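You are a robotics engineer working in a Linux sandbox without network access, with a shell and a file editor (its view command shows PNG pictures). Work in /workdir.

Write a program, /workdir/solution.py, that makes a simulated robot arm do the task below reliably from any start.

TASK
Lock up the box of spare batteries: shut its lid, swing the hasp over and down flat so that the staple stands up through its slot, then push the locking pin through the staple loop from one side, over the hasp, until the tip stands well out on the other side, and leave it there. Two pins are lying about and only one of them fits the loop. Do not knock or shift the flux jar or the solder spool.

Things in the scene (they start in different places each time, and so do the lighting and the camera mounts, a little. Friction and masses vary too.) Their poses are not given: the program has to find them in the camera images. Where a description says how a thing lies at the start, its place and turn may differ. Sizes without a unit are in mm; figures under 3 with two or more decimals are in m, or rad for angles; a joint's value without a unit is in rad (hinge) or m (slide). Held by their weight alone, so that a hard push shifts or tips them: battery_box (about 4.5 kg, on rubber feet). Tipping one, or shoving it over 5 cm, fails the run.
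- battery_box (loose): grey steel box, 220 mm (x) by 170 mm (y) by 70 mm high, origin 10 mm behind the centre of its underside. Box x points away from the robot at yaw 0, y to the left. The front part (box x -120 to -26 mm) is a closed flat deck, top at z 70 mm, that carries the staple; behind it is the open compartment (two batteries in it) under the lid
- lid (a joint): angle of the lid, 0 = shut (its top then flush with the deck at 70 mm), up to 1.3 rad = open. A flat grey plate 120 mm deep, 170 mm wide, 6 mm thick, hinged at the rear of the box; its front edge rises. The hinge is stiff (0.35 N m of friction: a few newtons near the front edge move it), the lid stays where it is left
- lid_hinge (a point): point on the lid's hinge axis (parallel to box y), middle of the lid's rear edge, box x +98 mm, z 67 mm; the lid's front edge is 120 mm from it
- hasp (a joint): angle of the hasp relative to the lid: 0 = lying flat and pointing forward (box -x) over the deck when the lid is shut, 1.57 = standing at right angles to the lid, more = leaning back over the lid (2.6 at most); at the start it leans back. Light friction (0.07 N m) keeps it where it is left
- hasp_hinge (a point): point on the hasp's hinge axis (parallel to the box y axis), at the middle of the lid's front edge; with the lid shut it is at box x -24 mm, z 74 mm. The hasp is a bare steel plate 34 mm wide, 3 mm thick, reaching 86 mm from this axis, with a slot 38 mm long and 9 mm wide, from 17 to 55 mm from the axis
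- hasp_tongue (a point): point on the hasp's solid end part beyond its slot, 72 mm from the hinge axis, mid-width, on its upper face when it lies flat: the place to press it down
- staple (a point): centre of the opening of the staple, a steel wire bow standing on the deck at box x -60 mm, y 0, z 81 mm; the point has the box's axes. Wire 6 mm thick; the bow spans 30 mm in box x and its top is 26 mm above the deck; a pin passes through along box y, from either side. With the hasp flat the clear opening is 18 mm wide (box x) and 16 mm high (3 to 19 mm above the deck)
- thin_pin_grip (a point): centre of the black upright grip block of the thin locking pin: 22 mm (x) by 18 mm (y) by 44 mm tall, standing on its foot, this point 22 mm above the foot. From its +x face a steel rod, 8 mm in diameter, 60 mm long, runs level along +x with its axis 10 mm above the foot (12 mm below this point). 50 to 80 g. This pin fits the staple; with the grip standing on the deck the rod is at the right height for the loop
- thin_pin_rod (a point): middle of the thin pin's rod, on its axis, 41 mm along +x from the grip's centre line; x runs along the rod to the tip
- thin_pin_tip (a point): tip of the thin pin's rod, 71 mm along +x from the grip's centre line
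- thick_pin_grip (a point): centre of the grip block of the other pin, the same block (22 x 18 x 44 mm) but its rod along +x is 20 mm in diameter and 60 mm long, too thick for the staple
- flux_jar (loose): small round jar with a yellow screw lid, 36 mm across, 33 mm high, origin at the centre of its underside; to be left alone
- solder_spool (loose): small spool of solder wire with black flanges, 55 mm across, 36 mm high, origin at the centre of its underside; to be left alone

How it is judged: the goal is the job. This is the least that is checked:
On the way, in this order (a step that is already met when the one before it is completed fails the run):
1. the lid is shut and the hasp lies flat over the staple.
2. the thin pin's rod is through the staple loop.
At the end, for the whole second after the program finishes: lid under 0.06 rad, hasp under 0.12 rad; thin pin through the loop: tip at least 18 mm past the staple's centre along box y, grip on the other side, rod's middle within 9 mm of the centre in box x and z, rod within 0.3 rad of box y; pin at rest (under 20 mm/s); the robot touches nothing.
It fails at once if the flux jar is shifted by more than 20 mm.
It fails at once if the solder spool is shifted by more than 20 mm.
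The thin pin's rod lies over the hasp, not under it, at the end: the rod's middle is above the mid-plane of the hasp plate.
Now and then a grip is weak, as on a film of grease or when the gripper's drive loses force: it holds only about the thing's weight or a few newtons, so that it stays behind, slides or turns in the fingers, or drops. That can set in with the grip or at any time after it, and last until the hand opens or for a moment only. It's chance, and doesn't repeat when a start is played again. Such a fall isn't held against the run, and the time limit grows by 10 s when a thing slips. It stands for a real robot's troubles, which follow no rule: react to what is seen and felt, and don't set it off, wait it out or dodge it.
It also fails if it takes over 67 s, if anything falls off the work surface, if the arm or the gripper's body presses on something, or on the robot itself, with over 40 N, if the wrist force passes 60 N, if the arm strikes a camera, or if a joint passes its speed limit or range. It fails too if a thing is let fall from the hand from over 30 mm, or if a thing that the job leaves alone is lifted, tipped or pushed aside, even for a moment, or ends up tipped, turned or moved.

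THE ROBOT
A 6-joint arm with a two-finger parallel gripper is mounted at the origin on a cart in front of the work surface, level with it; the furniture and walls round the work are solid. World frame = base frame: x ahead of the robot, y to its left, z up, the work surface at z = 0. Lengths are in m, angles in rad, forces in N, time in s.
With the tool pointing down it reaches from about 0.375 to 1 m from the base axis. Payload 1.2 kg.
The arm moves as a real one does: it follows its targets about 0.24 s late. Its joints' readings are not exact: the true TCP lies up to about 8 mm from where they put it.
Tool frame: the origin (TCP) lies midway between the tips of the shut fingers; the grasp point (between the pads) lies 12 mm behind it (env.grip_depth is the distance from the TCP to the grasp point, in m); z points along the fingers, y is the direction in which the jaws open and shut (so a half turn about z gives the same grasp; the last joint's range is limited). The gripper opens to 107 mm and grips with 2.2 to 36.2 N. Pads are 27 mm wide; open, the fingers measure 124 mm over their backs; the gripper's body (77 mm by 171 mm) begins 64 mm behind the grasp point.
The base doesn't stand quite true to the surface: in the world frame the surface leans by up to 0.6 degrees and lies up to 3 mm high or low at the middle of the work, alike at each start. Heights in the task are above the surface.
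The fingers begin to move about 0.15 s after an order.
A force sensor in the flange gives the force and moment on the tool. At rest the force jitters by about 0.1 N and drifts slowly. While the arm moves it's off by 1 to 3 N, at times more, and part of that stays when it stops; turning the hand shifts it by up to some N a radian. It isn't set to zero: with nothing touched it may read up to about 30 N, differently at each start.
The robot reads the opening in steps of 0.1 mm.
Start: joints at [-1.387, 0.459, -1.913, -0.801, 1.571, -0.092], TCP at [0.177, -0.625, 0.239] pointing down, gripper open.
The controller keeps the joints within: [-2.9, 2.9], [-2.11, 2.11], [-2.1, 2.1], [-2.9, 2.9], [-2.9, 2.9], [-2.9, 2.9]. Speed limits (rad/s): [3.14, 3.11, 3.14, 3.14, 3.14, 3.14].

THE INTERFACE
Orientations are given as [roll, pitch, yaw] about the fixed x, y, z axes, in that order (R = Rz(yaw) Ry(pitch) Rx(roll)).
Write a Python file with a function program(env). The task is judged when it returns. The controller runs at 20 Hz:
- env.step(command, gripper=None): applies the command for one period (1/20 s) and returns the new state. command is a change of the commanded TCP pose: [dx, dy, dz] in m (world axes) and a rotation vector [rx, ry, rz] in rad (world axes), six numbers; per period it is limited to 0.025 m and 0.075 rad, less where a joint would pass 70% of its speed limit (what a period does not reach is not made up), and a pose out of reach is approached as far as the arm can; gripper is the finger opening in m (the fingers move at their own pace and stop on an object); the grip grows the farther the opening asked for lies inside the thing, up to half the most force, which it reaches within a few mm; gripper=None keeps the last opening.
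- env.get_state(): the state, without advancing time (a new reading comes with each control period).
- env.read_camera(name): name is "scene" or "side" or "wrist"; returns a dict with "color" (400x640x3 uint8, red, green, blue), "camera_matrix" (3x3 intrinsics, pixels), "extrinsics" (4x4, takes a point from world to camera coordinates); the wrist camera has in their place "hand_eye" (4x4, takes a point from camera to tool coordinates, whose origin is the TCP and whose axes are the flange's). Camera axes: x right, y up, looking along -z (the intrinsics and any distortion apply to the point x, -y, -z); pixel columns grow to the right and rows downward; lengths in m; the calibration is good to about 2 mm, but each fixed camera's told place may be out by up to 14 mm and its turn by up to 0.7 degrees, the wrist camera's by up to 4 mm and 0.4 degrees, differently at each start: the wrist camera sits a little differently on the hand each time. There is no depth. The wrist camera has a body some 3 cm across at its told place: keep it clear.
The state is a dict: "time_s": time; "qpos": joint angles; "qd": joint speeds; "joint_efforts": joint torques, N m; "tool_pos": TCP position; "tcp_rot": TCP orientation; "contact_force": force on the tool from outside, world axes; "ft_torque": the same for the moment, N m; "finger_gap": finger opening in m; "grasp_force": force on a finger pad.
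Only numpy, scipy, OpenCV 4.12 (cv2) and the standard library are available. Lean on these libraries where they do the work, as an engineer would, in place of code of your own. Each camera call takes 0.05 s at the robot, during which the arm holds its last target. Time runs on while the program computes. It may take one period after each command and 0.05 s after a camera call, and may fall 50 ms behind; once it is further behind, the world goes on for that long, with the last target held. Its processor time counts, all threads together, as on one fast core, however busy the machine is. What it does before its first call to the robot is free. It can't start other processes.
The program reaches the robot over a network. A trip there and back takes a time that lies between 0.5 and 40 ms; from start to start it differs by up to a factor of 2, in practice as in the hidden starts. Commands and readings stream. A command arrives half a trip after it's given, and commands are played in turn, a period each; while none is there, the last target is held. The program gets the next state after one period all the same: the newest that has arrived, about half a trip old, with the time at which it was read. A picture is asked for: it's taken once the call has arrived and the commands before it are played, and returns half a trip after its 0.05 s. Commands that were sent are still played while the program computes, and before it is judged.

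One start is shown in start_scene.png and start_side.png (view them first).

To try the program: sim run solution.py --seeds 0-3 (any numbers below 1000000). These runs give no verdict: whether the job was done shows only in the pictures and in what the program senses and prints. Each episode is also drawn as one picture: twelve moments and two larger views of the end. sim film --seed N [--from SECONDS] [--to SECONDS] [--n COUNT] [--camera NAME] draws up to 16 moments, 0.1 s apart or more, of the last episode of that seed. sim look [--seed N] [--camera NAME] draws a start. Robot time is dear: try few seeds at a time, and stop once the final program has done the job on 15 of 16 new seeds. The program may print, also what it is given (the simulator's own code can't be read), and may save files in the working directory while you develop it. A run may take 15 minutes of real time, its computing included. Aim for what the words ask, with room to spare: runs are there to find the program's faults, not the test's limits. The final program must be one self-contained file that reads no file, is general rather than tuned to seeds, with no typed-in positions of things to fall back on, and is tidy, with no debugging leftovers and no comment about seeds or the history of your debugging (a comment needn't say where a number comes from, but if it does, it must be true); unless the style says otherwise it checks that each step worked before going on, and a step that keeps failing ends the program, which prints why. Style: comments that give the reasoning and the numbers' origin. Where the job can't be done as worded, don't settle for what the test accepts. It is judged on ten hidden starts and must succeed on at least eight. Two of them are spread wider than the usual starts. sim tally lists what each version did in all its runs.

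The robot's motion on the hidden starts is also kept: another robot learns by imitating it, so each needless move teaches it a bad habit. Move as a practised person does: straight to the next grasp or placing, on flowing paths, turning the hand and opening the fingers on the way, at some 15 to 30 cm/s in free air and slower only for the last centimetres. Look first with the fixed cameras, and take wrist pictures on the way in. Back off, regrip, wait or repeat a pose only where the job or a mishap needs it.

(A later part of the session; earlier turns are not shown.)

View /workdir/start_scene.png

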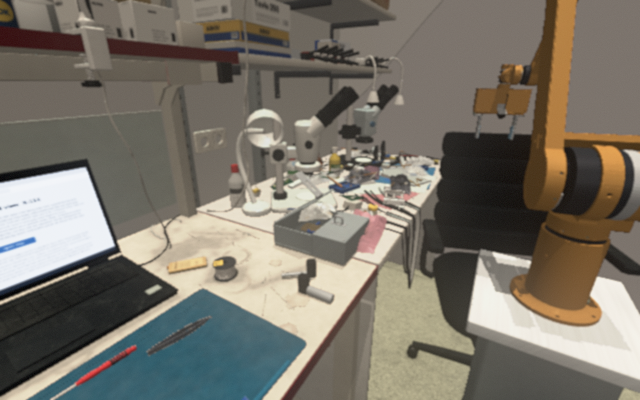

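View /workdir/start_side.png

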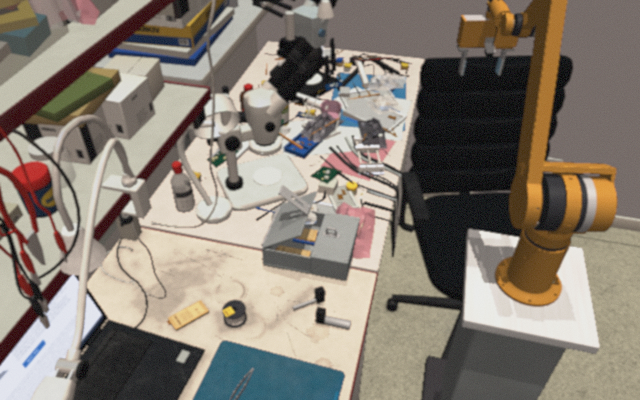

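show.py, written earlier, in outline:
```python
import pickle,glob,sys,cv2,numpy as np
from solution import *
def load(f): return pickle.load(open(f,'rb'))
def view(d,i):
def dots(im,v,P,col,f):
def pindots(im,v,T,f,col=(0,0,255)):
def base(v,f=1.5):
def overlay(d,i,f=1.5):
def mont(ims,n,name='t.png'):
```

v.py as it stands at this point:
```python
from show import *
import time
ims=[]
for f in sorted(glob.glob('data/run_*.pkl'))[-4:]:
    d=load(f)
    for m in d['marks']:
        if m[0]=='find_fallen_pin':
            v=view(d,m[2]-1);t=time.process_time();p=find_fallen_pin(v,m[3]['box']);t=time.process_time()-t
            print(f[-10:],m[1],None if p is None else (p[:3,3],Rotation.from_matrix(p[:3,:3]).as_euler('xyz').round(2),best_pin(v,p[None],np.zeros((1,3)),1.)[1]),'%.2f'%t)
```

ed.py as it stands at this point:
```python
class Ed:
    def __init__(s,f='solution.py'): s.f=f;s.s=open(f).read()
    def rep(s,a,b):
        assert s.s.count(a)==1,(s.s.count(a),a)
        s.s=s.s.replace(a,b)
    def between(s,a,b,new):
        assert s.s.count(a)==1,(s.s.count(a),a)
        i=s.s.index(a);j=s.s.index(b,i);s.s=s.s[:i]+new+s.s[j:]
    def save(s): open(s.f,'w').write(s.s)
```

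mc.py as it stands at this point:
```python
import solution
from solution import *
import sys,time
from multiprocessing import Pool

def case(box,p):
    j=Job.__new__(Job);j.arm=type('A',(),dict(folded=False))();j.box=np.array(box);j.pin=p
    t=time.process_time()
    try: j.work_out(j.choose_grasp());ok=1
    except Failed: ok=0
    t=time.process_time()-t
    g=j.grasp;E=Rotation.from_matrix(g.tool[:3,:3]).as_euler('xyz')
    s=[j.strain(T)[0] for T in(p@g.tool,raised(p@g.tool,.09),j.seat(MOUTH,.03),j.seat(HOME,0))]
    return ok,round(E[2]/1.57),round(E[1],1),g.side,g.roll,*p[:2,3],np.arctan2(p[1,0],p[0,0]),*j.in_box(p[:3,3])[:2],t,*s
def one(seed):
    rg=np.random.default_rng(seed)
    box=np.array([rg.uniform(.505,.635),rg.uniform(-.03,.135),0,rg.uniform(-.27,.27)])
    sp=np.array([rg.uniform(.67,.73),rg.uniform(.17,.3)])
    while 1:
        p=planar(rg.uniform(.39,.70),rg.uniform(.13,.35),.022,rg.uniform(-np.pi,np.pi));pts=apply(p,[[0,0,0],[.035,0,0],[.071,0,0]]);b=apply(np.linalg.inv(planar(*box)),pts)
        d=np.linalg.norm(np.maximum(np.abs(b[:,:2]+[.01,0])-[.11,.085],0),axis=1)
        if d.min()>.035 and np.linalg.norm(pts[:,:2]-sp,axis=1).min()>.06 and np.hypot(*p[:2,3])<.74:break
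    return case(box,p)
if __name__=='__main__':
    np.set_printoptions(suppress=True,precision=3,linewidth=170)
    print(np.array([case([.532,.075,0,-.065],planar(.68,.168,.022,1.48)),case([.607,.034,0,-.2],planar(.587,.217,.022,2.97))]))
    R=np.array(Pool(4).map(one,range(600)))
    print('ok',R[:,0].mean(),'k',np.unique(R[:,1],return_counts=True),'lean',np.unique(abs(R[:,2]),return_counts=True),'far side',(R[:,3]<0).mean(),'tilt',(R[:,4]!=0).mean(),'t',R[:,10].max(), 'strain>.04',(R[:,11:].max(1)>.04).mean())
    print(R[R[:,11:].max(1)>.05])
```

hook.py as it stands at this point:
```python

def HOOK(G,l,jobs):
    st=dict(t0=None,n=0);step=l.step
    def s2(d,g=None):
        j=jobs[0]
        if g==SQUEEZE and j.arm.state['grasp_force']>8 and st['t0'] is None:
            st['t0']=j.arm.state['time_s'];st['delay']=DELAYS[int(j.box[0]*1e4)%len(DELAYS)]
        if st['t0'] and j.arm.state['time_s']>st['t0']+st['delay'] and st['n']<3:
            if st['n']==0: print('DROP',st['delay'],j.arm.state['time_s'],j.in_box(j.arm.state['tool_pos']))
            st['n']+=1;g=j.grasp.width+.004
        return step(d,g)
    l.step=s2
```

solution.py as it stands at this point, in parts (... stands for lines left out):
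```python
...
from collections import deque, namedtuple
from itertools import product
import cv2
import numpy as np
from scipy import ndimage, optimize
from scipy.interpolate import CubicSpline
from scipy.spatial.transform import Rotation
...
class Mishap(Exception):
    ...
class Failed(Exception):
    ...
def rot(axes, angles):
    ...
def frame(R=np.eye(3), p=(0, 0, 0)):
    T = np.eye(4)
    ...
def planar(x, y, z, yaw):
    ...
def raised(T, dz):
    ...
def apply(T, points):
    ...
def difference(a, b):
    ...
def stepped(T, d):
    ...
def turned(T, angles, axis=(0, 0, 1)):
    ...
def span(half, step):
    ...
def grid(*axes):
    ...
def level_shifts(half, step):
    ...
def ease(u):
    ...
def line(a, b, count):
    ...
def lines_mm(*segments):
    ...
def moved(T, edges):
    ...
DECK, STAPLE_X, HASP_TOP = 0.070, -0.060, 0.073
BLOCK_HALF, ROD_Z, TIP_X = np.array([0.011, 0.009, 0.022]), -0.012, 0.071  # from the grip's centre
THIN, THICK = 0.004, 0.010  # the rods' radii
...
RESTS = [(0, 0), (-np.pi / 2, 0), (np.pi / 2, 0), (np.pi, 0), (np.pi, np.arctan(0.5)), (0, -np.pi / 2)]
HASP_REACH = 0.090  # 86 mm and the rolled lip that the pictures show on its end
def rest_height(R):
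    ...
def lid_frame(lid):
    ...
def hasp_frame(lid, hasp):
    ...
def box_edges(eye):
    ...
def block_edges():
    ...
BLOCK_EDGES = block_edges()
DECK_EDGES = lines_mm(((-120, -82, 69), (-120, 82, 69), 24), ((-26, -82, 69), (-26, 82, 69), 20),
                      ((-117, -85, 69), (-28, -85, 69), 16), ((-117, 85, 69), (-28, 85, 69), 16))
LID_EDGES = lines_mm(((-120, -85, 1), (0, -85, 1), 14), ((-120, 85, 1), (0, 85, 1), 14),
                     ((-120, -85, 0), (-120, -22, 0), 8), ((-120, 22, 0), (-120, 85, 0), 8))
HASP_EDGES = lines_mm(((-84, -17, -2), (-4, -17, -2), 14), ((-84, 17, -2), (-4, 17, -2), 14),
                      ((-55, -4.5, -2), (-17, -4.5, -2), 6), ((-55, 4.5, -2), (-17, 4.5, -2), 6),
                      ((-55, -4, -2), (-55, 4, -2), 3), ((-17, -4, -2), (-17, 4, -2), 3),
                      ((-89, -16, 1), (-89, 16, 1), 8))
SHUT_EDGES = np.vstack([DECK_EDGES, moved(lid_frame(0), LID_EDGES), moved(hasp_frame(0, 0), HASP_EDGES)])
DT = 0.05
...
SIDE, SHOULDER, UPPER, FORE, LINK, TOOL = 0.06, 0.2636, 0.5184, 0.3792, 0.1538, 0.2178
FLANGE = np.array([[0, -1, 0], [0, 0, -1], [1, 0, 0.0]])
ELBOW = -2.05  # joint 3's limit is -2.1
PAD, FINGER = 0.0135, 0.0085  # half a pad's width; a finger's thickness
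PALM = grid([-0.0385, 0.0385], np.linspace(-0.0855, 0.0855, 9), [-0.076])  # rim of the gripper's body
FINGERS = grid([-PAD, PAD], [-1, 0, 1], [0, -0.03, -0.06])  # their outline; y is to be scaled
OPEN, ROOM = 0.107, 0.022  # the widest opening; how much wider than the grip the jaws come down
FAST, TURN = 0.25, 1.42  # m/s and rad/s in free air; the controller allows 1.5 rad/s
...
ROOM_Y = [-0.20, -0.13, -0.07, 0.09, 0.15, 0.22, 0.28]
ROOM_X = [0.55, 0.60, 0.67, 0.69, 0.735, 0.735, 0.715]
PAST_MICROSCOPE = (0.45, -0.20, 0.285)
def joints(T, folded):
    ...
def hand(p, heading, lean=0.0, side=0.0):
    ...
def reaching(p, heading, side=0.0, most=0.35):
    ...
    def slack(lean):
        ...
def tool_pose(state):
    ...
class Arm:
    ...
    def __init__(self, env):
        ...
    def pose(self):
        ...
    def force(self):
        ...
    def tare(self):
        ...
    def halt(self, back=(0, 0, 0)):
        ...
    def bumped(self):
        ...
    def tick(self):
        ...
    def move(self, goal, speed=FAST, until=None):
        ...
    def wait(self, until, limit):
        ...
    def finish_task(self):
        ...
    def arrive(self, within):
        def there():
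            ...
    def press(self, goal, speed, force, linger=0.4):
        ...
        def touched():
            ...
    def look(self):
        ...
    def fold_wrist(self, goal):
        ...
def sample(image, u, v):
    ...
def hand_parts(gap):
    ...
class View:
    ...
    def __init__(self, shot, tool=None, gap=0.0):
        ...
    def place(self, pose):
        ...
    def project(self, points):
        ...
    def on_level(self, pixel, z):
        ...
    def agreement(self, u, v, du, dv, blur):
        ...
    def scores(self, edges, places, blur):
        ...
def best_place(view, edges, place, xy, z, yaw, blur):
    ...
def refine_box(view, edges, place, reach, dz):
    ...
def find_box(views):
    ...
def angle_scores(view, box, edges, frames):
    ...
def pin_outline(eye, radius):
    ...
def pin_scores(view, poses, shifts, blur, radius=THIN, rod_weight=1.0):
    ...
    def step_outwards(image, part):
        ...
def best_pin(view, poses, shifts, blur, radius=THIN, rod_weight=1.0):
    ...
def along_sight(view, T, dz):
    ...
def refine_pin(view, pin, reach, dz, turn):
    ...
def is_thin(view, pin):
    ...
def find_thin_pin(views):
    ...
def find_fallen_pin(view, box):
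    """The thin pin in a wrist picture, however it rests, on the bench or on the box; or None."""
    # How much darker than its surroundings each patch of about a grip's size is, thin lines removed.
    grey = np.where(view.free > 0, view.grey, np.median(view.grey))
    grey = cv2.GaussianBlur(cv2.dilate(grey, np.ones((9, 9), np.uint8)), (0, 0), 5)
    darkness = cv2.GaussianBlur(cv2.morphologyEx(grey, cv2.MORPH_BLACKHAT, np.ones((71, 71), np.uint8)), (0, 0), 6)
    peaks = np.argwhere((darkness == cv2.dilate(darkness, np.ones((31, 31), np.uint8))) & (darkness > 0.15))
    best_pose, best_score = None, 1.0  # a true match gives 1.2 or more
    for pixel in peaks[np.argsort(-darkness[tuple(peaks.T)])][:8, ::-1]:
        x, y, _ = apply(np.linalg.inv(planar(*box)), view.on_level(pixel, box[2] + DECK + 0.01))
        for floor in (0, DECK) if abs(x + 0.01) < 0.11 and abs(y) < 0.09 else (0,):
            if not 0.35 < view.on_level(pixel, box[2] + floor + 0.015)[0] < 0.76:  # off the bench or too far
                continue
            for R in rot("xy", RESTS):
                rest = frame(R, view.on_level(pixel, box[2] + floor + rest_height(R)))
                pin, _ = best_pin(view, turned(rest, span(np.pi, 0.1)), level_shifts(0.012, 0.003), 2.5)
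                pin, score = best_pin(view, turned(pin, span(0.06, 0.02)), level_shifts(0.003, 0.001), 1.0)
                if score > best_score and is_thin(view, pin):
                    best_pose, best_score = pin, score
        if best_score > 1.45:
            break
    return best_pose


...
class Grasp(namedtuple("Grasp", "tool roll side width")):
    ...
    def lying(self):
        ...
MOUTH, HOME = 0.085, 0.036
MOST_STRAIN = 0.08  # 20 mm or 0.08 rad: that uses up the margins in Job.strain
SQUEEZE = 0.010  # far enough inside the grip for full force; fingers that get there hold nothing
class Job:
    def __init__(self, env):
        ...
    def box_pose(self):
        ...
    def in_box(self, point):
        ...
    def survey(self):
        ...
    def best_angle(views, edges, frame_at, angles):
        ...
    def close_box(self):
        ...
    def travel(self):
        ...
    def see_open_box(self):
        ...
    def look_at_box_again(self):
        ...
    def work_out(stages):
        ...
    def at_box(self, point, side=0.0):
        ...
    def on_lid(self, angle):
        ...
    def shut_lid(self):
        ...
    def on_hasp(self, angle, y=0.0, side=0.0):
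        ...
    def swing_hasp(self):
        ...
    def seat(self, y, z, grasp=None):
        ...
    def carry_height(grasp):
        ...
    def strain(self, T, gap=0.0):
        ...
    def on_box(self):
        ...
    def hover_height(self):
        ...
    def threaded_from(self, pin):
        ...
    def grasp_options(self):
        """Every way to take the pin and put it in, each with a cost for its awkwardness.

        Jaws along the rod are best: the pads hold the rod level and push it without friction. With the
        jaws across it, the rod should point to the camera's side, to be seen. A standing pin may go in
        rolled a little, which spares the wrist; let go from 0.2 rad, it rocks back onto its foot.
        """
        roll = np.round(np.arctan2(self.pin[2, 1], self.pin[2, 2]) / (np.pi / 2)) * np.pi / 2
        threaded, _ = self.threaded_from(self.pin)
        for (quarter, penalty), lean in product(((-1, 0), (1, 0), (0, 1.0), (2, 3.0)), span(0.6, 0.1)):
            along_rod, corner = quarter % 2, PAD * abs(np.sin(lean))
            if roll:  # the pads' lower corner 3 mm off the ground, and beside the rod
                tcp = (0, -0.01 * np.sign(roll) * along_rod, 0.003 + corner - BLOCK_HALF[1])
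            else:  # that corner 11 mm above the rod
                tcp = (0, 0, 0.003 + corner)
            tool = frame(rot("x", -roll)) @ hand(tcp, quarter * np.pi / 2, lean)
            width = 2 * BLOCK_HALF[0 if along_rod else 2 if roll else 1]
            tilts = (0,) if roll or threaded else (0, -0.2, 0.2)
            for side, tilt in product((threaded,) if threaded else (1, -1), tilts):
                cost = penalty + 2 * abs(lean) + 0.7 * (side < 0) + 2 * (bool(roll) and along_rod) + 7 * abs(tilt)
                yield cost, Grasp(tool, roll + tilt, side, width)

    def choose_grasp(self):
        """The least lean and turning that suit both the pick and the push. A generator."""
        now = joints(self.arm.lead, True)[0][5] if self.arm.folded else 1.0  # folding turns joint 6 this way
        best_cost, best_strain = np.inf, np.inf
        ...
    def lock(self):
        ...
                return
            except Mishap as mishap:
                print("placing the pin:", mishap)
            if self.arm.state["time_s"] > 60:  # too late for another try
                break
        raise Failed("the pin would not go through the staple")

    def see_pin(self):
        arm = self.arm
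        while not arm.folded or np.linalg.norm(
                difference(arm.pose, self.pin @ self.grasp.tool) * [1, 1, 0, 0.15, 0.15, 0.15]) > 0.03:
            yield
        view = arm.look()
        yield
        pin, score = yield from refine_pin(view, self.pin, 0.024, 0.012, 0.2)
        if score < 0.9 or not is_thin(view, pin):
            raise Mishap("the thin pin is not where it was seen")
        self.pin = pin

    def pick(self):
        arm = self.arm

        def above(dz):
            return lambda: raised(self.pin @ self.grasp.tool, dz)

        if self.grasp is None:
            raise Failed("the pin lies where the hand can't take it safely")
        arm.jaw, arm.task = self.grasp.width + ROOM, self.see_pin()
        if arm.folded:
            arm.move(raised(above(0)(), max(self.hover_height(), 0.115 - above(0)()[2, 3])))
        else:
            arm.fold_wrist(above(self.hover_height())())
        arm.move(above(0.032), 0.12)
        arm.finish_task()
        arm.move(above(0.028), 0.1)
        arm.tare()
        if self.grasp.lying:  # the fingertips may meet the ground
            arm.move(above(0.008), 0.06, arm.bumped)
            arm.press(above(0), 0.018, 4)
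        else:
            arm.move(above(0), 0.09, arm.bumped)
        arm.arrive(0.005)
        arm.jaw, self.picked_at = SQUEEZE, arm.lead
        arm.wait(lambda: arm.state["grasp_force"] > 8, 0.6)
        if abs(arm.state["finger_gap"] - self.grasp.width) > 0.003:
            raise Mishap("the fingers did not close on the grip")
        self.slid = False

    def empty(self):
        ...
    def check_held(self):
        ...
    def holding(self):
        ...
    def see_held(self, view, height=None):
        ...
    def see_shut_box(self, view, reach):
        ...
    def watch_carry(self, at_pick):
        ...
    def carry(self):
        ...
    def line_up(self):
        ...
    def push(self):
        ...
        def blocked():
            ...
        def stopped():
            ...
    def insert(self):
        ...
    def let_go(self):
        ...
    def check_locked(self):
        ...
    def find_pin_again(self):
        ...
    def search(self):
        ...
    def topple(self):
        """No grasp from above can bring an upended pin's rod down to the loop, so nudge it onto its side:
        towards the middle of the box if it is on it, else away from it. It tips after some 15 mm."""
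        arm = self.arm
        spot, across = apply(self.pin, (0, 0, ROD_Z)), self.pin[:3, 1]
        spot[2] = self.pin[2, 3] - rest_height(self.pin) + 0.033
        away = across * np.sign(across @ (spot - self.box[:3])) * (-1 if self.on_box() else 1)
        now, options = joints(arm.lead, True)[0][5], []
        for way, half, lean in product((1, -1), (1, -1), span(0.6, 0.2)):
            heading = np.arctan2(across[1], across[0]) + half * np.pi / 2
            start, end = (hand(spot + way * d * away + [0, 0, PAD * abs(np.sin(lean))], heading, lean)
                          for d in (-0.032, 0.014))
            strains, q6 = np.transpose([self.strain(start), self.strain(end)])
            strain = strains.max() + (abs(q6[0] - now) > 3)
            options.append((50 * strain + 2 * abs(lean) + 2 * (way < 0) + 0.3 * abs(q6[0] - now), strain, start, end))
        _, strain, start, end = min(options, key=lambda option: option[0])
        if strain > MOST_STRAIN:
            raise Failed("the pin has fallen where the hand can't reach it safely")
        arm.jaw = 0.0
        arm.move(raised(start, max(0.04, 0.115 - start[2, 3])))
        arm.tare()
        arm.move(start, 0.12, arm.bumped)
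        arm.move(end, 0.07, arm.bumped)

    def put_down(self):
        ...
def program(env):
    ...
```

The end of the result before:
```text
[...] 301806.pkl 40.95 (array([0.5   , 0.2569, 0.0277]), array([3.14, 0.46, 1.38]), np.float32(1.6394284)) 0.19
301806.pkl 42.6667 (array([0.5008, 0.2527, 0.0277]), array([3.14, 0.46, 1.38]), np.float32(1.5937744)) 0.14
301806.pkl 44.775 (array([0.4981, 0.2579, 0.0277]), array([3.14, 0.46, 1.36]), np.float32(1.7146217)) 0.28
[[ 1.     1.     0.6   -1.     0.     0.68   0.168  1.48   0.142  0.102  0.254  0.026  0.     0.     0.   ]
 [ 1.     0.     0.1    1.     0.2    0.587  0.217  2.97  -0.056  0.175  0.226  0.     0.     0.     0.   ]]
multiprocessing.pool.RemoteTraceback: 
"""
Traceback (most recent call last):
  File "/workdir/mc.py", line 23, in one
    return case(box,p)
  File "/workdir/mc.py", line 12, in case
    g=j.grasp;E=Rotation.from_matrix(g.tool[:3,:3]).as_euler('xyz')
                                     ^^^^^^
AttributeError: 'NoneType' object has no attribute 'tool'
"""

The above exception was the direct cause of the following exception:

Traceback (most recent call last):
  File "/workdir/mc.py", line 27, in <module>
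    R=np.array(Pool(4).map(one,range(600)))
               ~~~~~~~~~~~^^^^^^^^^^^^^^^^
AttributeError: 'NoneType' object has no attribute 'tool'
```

```bash
cd /workdir && sed -i 's/None, 1.0  # a true match/None, 1.1  # a true match/' solution.py
sed -i 's/^    g=j.grasp;E=/    if j.grasp is None: return (0,)*5+(*p[:2,3],np.arctan2(p[1,0],p[0,0]),0,0,t,1,1,1,1)\n    g=j.grasp;E=/' mc.py; OMP_NUM_THREADS=1 python mc.py | sed -n 3p
sed -i "s/DELAYS\[int(j.box\[0\]\*1e4)%len(DELAYS)\]/min(DELAYS,key=lambda k:abs(k[0]-j.pin[0,3])+abs(k[1]-j.pin[1,3]))[2]/" hook.py
(cat solution.py wrap.py hook.py; echo "DELAYS=[(.618,.279,1.1),(.601,.299,1.75),(.495,.261,4.25),(.548,.323,1.5)]") > dev.py; sim run dev.py --seeds 3,4,7,9 2>&1 | cut -c1-200 | grep -v "survey\|see_open\|shut_lid\|swing_hasp\|see_pin"
```

```text
ok 0.9966666666666667 k (array([-1.,  0.,  1.,  2.]), array([326,  38, 226,  10])) lean (array([0. , 0.1, 0.2, 0.3, 0.4, 0.5, 0.6]), array([202,  96, 113,  61,  45,  43,  40])) far side 0.40166666666666667 tilt 0.03 t 0.763718524999998 strain>.04 0.011666666666666667
seed 3: ran (32.52 s, 0.44 s of it while the program computed)
  peaks (forces smoothed over 0.04 s; joint_speed as a share of its limit): {'wrist_N': 20.06, 'joint_speed': 0.59}
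  printed:
     3.33 refine_box [0.57   0.0395 0.005  0.033 ] 0.7526 
     7.23 choose_grasp  ('[0.    0.    0.007 3.142 0.3   0.   ]', 1)
    11.75 refine_pin [ 0.601  0.299  0.027  0.     0.    -2.83 ] 1.5281 
    12.95 pick  (0.01788, 18.068571388721466)
    13.11 see_held 0.0 ('[-0.001 -0.     0.008  3.142  0.3    0.   ]', 1)
    DROP 1.75 14.7667 [-0.0516  0.1005  0.124 ]
    14.87 refine_box [0.567  0.04   0.0025 0.029 ] 0.3367 
    14.92 see_held 0.0 ('[-0.    -0.     0.008  3.142  0.3    0.   ]', 1)
    placing the pin: the pin slipped out
    17.53 find_fallen_pin [0.55  0.21  0.027 3.142 0.464 0.46 ] 
    20.98 find_fallen_pin [ 0.533  0.242  0.012  1.571  0.    -0.06 ] 
    20.98 choose_grasp  ('[ 0.    -0.006 -0.     1.571  0.     0.   ]', 1)
    23.37 refine_pin [ 0.533  0.241  0.014  1.571  0.    -0.05 ] 1.5456 
    25.17 pick  (0.043954999999999994, 18.09197723865509)
    25.32 see_held 0.0 ('[ 0.001 -0.006 -0.     1.571  0.     0.   ]', 1)
    27.19 refine_box [0.567  0.04   0.0025 0.026 ] 0.5029 
    27.24 see_held 0.0 ('[ 0.001 -0.006 -0.     1.571  0.     0.   ]', 1)
    28.41 refine_box [0.567  0.04   0.0035 0.033 ] 0.4382 
    28.46 see_held 0.0 ('[ 0.002 -0.005  0.     1.571  0.     0.   ]', 1)
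    28.46 line_up  
    30.06 push 1.0 
    31.11 refine_box [0.5675 0.0405 0.0025 0.029 ] 0.6031 
    31.11 refine_pin [ 0.494  0.078  0.08   1.571 -0.    -1.528] 1.2333 
    locked: the tip stands 31 mm past the staple
    31.11 check_locked  
    data/run_1799221526211.pkl
seed 4: ran (34.02 s, 0.76 s of it while the program computed)
  peaks (forces smoothed over 0.04 s; joint_speed as a share of its limit): {'wrist_N': 22.94, 'joint_speed': 0.46}
  printed:
    /workdir/dev.py:1152: UserWarning: Gimbal lock detected. Setting third angle to zero since it is not possible to uniquely determine all angles.
      snap(name); print('%5.2f' % now(), name, short(r), extra(a[0]) if extra else '')
     3.58 refine_box [ 0.533   0.0503  0.     -0.159 ] 0.6732 
     6.12 choose_grasp  ('[ 0.     0.     0.008  3.142  0.4   -1.571]', 1)
    11.53 refine_pin [ 0.618  0.279  0.021  0.     0.    -2.145] 1.7526 
    12.73 pick  (0.021903, 18.098553121089935)
    12.90 see_held 0.0 ('[ 0.     0.002  0.009  3.142  0.4   -1.571]', 1)
    DROP 1.1 13.95 [0.0143 0.191  0.1255]
    placing the pin: the pin slipped out
    15.17 find_fallen_pin [0.518 0.254 0.028 3.142 0.464 1.42 ] 
    18.91 find_fallen_pin [0.483 0.258 0.012 1.571 0.    0.96 ] 
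    18.91 choose_grasp  ('[ 0.    -0.006  0.01   1.571 -1.571  0.   ]', 1)
    20.32 refine_pin [ 0.481  0.261 -0.002  1.571  0.     0.98 ] 1.6308 
    placing the pin: the fingers did not close on the grip
    23.07 find_fallen_pin [0.483 0.258 0.012 1.571 0.    0.96 ] 
    23.07 choose_grasp  ('[ 0.    -0.006  0.01   1.571 -1.571  0.   ]', 1)
    23.46 refine_pin [0.483 0.258 0.009 1.571 0.    0.95 ] 1.7858 
    25.56 pick  (0.021903, 18.046215176582336)
    25.73 see_held 0.0 ('[ 0.001 -0.006  0.011  1.571 -1.571  0.   ]', 1)
    28.38 refine_box [ 0.5315  0.0553  0.0031 -0.175 ] 0.4589 
    28.43 see_held 0.0 ('[ 0.001 -0.006  0.011  1.571 -1.571  0.   ]', 1)
    29.95 refine_box [ 0.53    0.0518 -0.0019 -0.179 ] 0.3064 
    30.00 see_held 0.0 ('[ 0.002 -0.009  0.009  1.571 -1.571  0.   ]', 1)
    30.00 line_up  
    31.70 push 1.0 
    32.65 refine_box [ 0.5315  0.0523 -0.0019 -0.175 ] 0.4552 
    32.65 refine_pin [ 0.468  0.104  0.079  1.571  0.    -1.75 ] 1.0066 
    locked: the tip stands 32 mm past the staple
    32.65 check_locked  
    data/run_1799221531533.pkl
seed 7: ran (20.87 s, 0.46 s of it while the program computed)
  peaks (forces smoothed over 0.04 s; joint_speed as a share of its limit): {'wrist_N': 21.13, 'joint_speed': 0.42}
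  printed:
     3.69 refine_box [ 0.5693  0.0433  0.003  -0.11  ] 0.807 
     6.09 choose_grasp  ('[ 0.     0.     0.003  3.142  0.    -1.571]', 1)
    12.31 refine_pin [ 0.496  0.261  0.021  0.     0.    -1.923] 1.6411 
    13.56 pick  (0.021903, 18.04999351501465)
    13.72 see_held 0.0 ('[-0.001  0.     0.004  3.142  0.    -1.571]', 1)
    15.09 refine_box [ 0.5693  0.0423  0.0028 -0.116 ] 0.4945 
    15.14 see_held 0.0 ('[-0.002  0.     0.004  3.142  0.    -1.571]', 1)
    16.76 refine_box [ 0.5693  0.0408  0.0028 -0.132 ] 0.4389 
    16.81 see_held 0.0 ('[-0.001  0.002 -0.001  3.142  0.    -1.571]', 1)
    16.81 line_up  
    DROP 4.25 17.9083 [-0.0575  0.0661  0.0931]
    18.56 push 1.0 
    19.51 refine_box [ 0.5708  0.0423 -0.0002 -0.106 ] 0.5364 
    19.51 refine_pin [ 0.515  0.086  0.091  0.     0.    -1.713] 1.2713 
    locked: the tip stands 34 mm past the staple
    19.51 check_locked  
    data/run_1799221508364.pkl
seed 9: ran (20.6 s, 0.84 s of it while the program computed)
  peaks (forces smoothed over 0.04 s; joint_speed as a share of its limit): {'wrist_N': 22.87, 'joint_speed': 0.41}
  printed:
    /workdir/dev.py:1158: UserWarning: Gimbal lock detected. Setting third angle to zero since it is not possible to uniquely determine all angles.
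      r = f(*a); done(a, r); return r
     3.54 refine_box [0.627  0.0465 0.005  0.111 ] 0.7631 
     6.49 choose_grasp  ('[ 0.     0.     0.006  3.142  0.2   -1.571]', 1)
    13.01 refine_pin [ 0.548  0.323  0.025  0.     0.    -0.433] 1.633 
    14.31 pick  (0.021903, 18.09977263212204)
    14.47 see_held 0.0 ('[ 0.002 -0.     0.007  3.142  0.2   -1.571]', 1)
    DROP 1.5 15.9167 [-0.056   0.1351  0.1246]
    16.18 refine_box [0.6205 0.0505 0.0045 0.101 ] 0.542 
    16.23 see_held 0.0 ('[ 0.001 -0.     0.007  3.142  0.2   -1.571]', 1)
    placing the pin: the pin slipped out
    18.70 find_fallen_pin [ 0.55   0.154  0.016 -1.56  -1.571  0.   ] 
    stopped: the pin has fallen where the hand can't reach it safely
    data/run_1799221505701.pkl
seed 3 drawn, picture: /workdir/pics/film_51_3.png
seed 4 drawn, picture: /workdir/pics/film_51_4.png
seed 7 drawn, picture: /workdir/pics/film_51_7.png
seed 9 drawn, picture: /workdir/pics/film_51_9.png
4 run
```

```bash
cd /workdir && cat > v.py <<'E'
from show import *
d=load('data/run_1799221531533.pkl')
ims=[overlay(d,i,1) for i in (6,7,8,9,12,13)]
trace(d,20.3,22.5,3)
d=load('data/run_1799221505701.pkl')
ims+=[overlay(d,len(d['pics'])-1,1)]
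mont(ims,3)
E
python v.py
```

View /workdir/t.png

```text
20.32 [490.9 252.   88.9] [492.  253.1 108.6] [-13.2  -3.3  -4.5] 44.0 0.0
20.48 [490.6 252.5  70.9] [491.7 252.8  97.6] [-13.7  -2.6  -4.2] 44.0 0.0
20.62 [490.  253.7  52.9] [491.2 252.5  80.9] [-13.6  -3.3  -4.3] 44.0 0.0
20.77 [489.3 255.   35. ] [490.7 252.6  63. ] [-13.4  -3.4  -4.6] 44.0 0.0
20.93 [488.9 255.7  20. ] [490.  253.7  45.3] [-13.8  -3.5  -5. ] 44.0 0.0
21.07 [488.9 255.7  10. ] [489.1 254.7  29.1] [-13.6  -2.9  -4.3] 44.0 0.0
21.23 [488.9 255.7   2. ] [488.6 255.1  16.7] [-13.   -3.5  -4.5] 44.0 0.0
21.38 [488.9 255.7  -2.3] [488.9 255.3   7.5] [-13.6  -3.1  -4.6] 44.0 0.0
21.52 [488.9 255.7  -5. ] [488.9 255.4   2.9] [-14.9  -4.1  10.4] 44.0 7.1
21.68 [488.9 255.3   4.4] [488.9 255.4   2.9] [-15.8  -4.6  13.4] 44.0 8.9
21.82 [488.9 255.3   4.4] [488.2 254.4   3.1] [-15.2  -6.3  -0.2] 49.6 2.0
21.98 [488.9 255.3  13.4] [488.7 255.1   3.4] [-13.4  -3.1  -4.2] 51.0 0.0
22.12 [488.9 255.3  34.4] [489.  255.2   9.3] [-13.4  -3.3  -5.6] 51.0 0.0
22.27 [488.9 255.3  58.1] [489.1 255.3  25. ] [-13.2  -3.1  -6.2] 51.0 0.0
22.43 [488.9 255.3  84.4] [489.4 255.4  46.6] [-13.1  -3.   -5.6] 51.0 0.0
```

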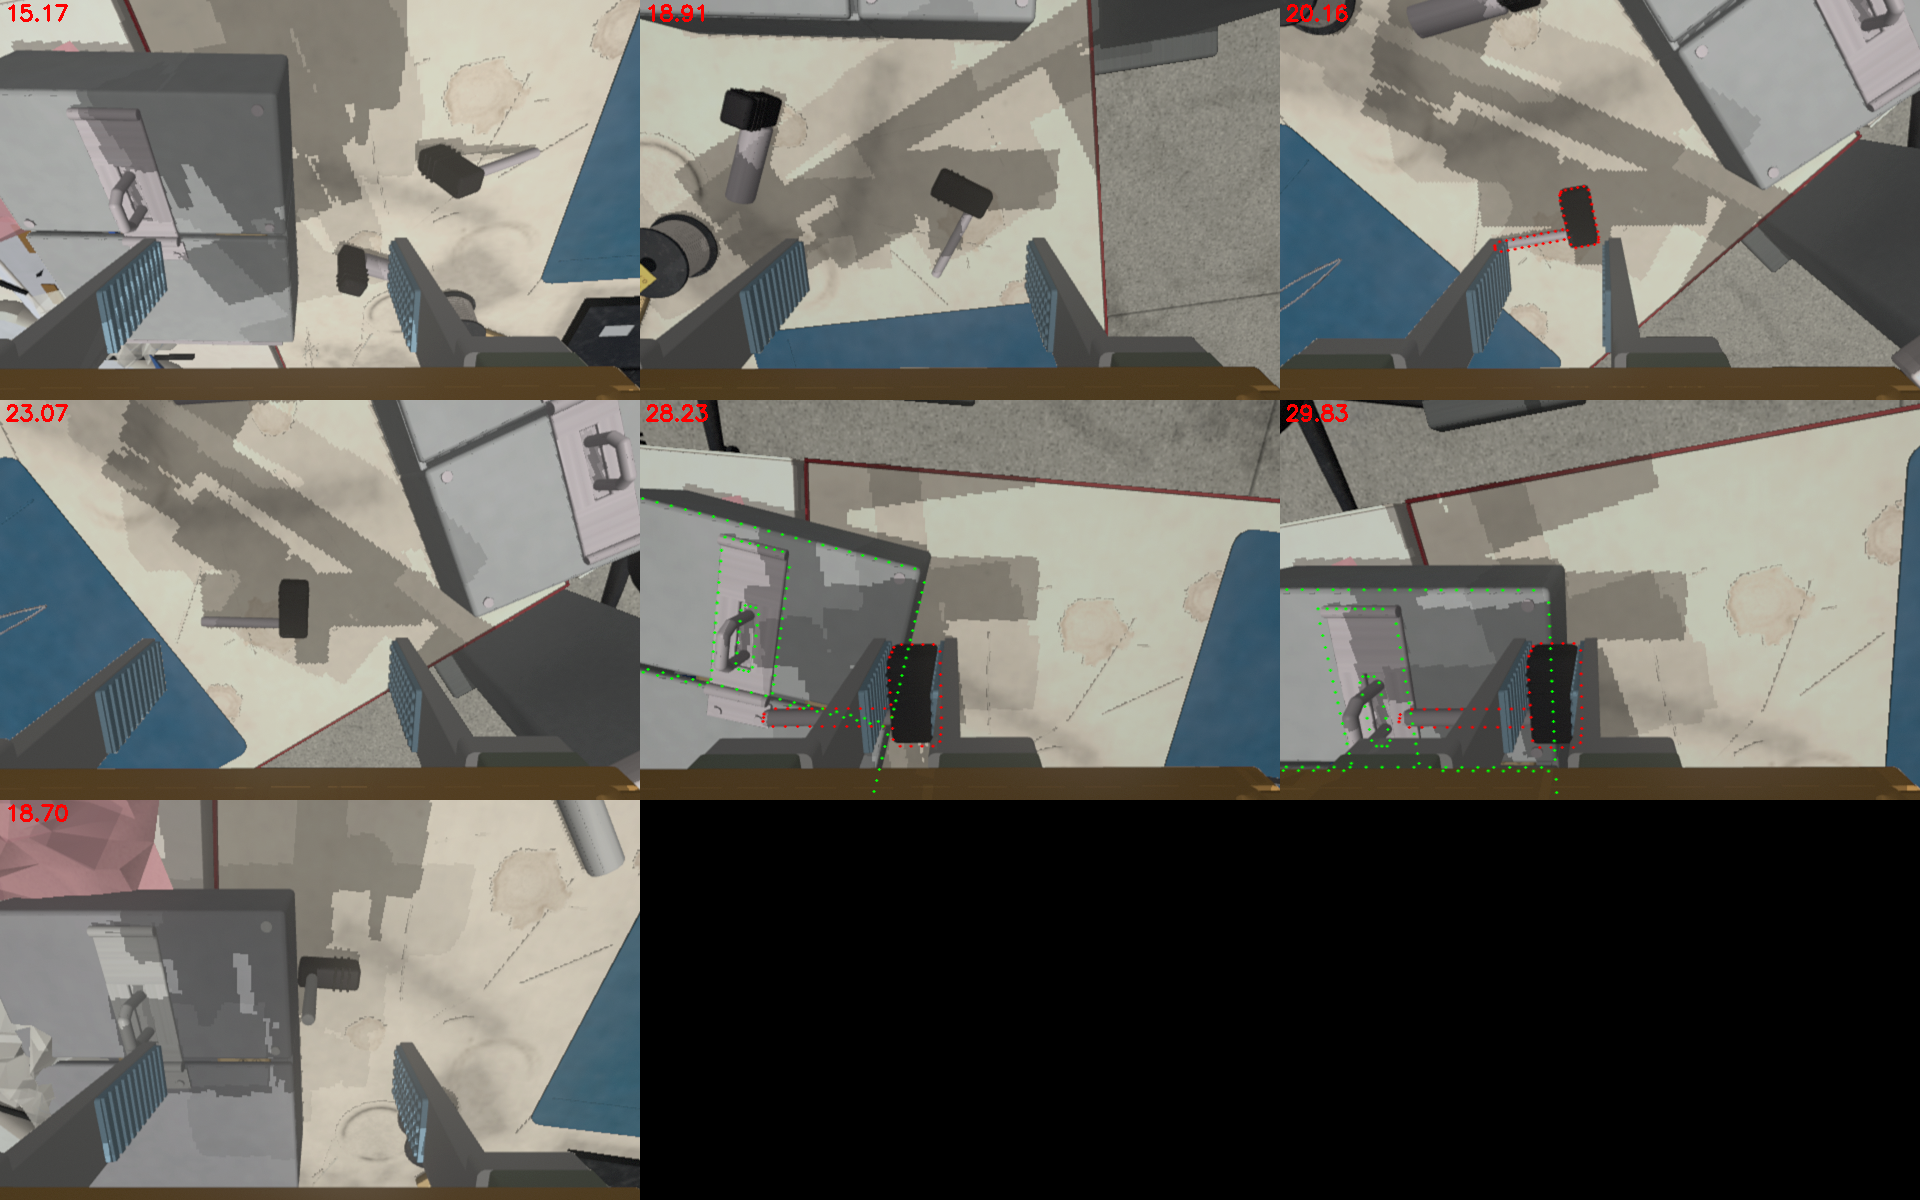

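```bash
cd /workdir && cat > e5.py <<'E'
from ed import Ed
e=Ed()
e.rep('''    def see_pin(self):
        arm = self.arm
''','''    def see_pin(self):
        arm = self.arm
        dz = 0.004 if arm.folded else 0.008  # the joints' errors change as the wrist folds
''')
e.rep("refine_pin(view, self.pin, 0.024, 0.012, 0.2)","refine_pin(view, self.pin, 0.024, dz, 0.2)")
e.rep('''            arm.move(above(0.008), 0.06, arm.bumped)
            arm.press(above(0), 0.018, 4)
''','''            arm.move(above(0.008), 0.06, arm.bumped)
            if arm.press(above(0), 0.018, 4) is not None:
                arm.move(raised(arm.lead, 0.002), 0.03)
''')
e.between('''        arm.wait(lambda: arm.state["grasp_force"] > 8, 0.6)''','''        self.slid = False''','''
        def on_grip():
            return abs(arm.state["finger_gap"] - self.grasp.width) < 0.003

        arm.wait(lambda: on_grip() and arm.state["grasp_force"] > 8, 0.7)
        if not on_grip():
            raise Mishap("the fingers did not close on the grip")
''')
e.rep('''            tilts = (0,) if roll or threaded else (0, -0.2, 0.2)
            for side, tilt in product((threaded,) if threaded else (1, -1), tilts):
                cost = penalty + 2 * abs(lean) + 0.7 * (side < 0) + 2 * (bool(roll) and along_rod) + 7 * abs(tilt)
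                yield cost, Grasp(tool, roll + tilt, side, width)
''','''            cost = penalty + 2 * abs(lean)
            if roll and along_rod:  # the fingers stand beside the rod, and may hide it
                cost += 2 if quarter * roll < 0 else 4
            tilts = (0,) if roll or threaded else (0, -0.2, 0.2)
            for side, tilt in product((threaded,) if threaded else (1, -1), tilts):
                yield cost + 0.7 * (side < 0) + 7 * abs(tilt), Grasp(tool, roll + tilt, side, width)
''')
e.between('''        now, options = joints(arm.lead, True)[0][5], []''','''        _, strain, start, end''','''        now, options = joints(arm.lead, True)[0][5], []
        for way, half, lean, aside in product((1, -1), (1, -1), span(0.6, 0.2), span(0.012, 0.012)):
            centre = spot + aside * np.cross(across, (0, 0, 1)) + [0, 0, PAD * abs(np.sin(lean))]
            heading = np.arctan2(across[1], across[0]) + half * np.pi / 2
            start, end = (hand(centre + way * d * away, heading, lean) for d in (-0.032, 0.014))
            strains, q6 = np.transpose([self.strain(start), self.strain(end)])
            turn = abs(q6[0] - now)
            strain = strains.max() + (turn > 3)
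            cost = 2 * abs(lean) + 2 * (way < 0) + 100 * abs(aside) + 0.3 * turn
            options.append((cost + 50 * strain, strain, start, end))
''')
e.save()
E
python e5.py; cat > v.py <<'E'
from show import *
j=Job.__new__(Job);j.box=np.array([.55,.05,0,0.])
for r in(-1,1):
    j.pin=frame(rot('x',r*np.pi/2),(.5,.25,.009))
    for c,g in j.grasp_options():
        if g.width<.03 and g.side>0 and abs(g.tool[1,2])>.999: print(r,c,apply(np.linalg.inv(g.tool),(0,0,ROD_Z)))
E
python v.py
```

```text
-1 4.0 [ 0.022  0.    -0.006]
-1 2.0 [-0.022  0.    -0.006]
1 2.0 [-0.022 -0.    -0.006]
1 4.0 [ 0.022 -0.    -0.006]
```

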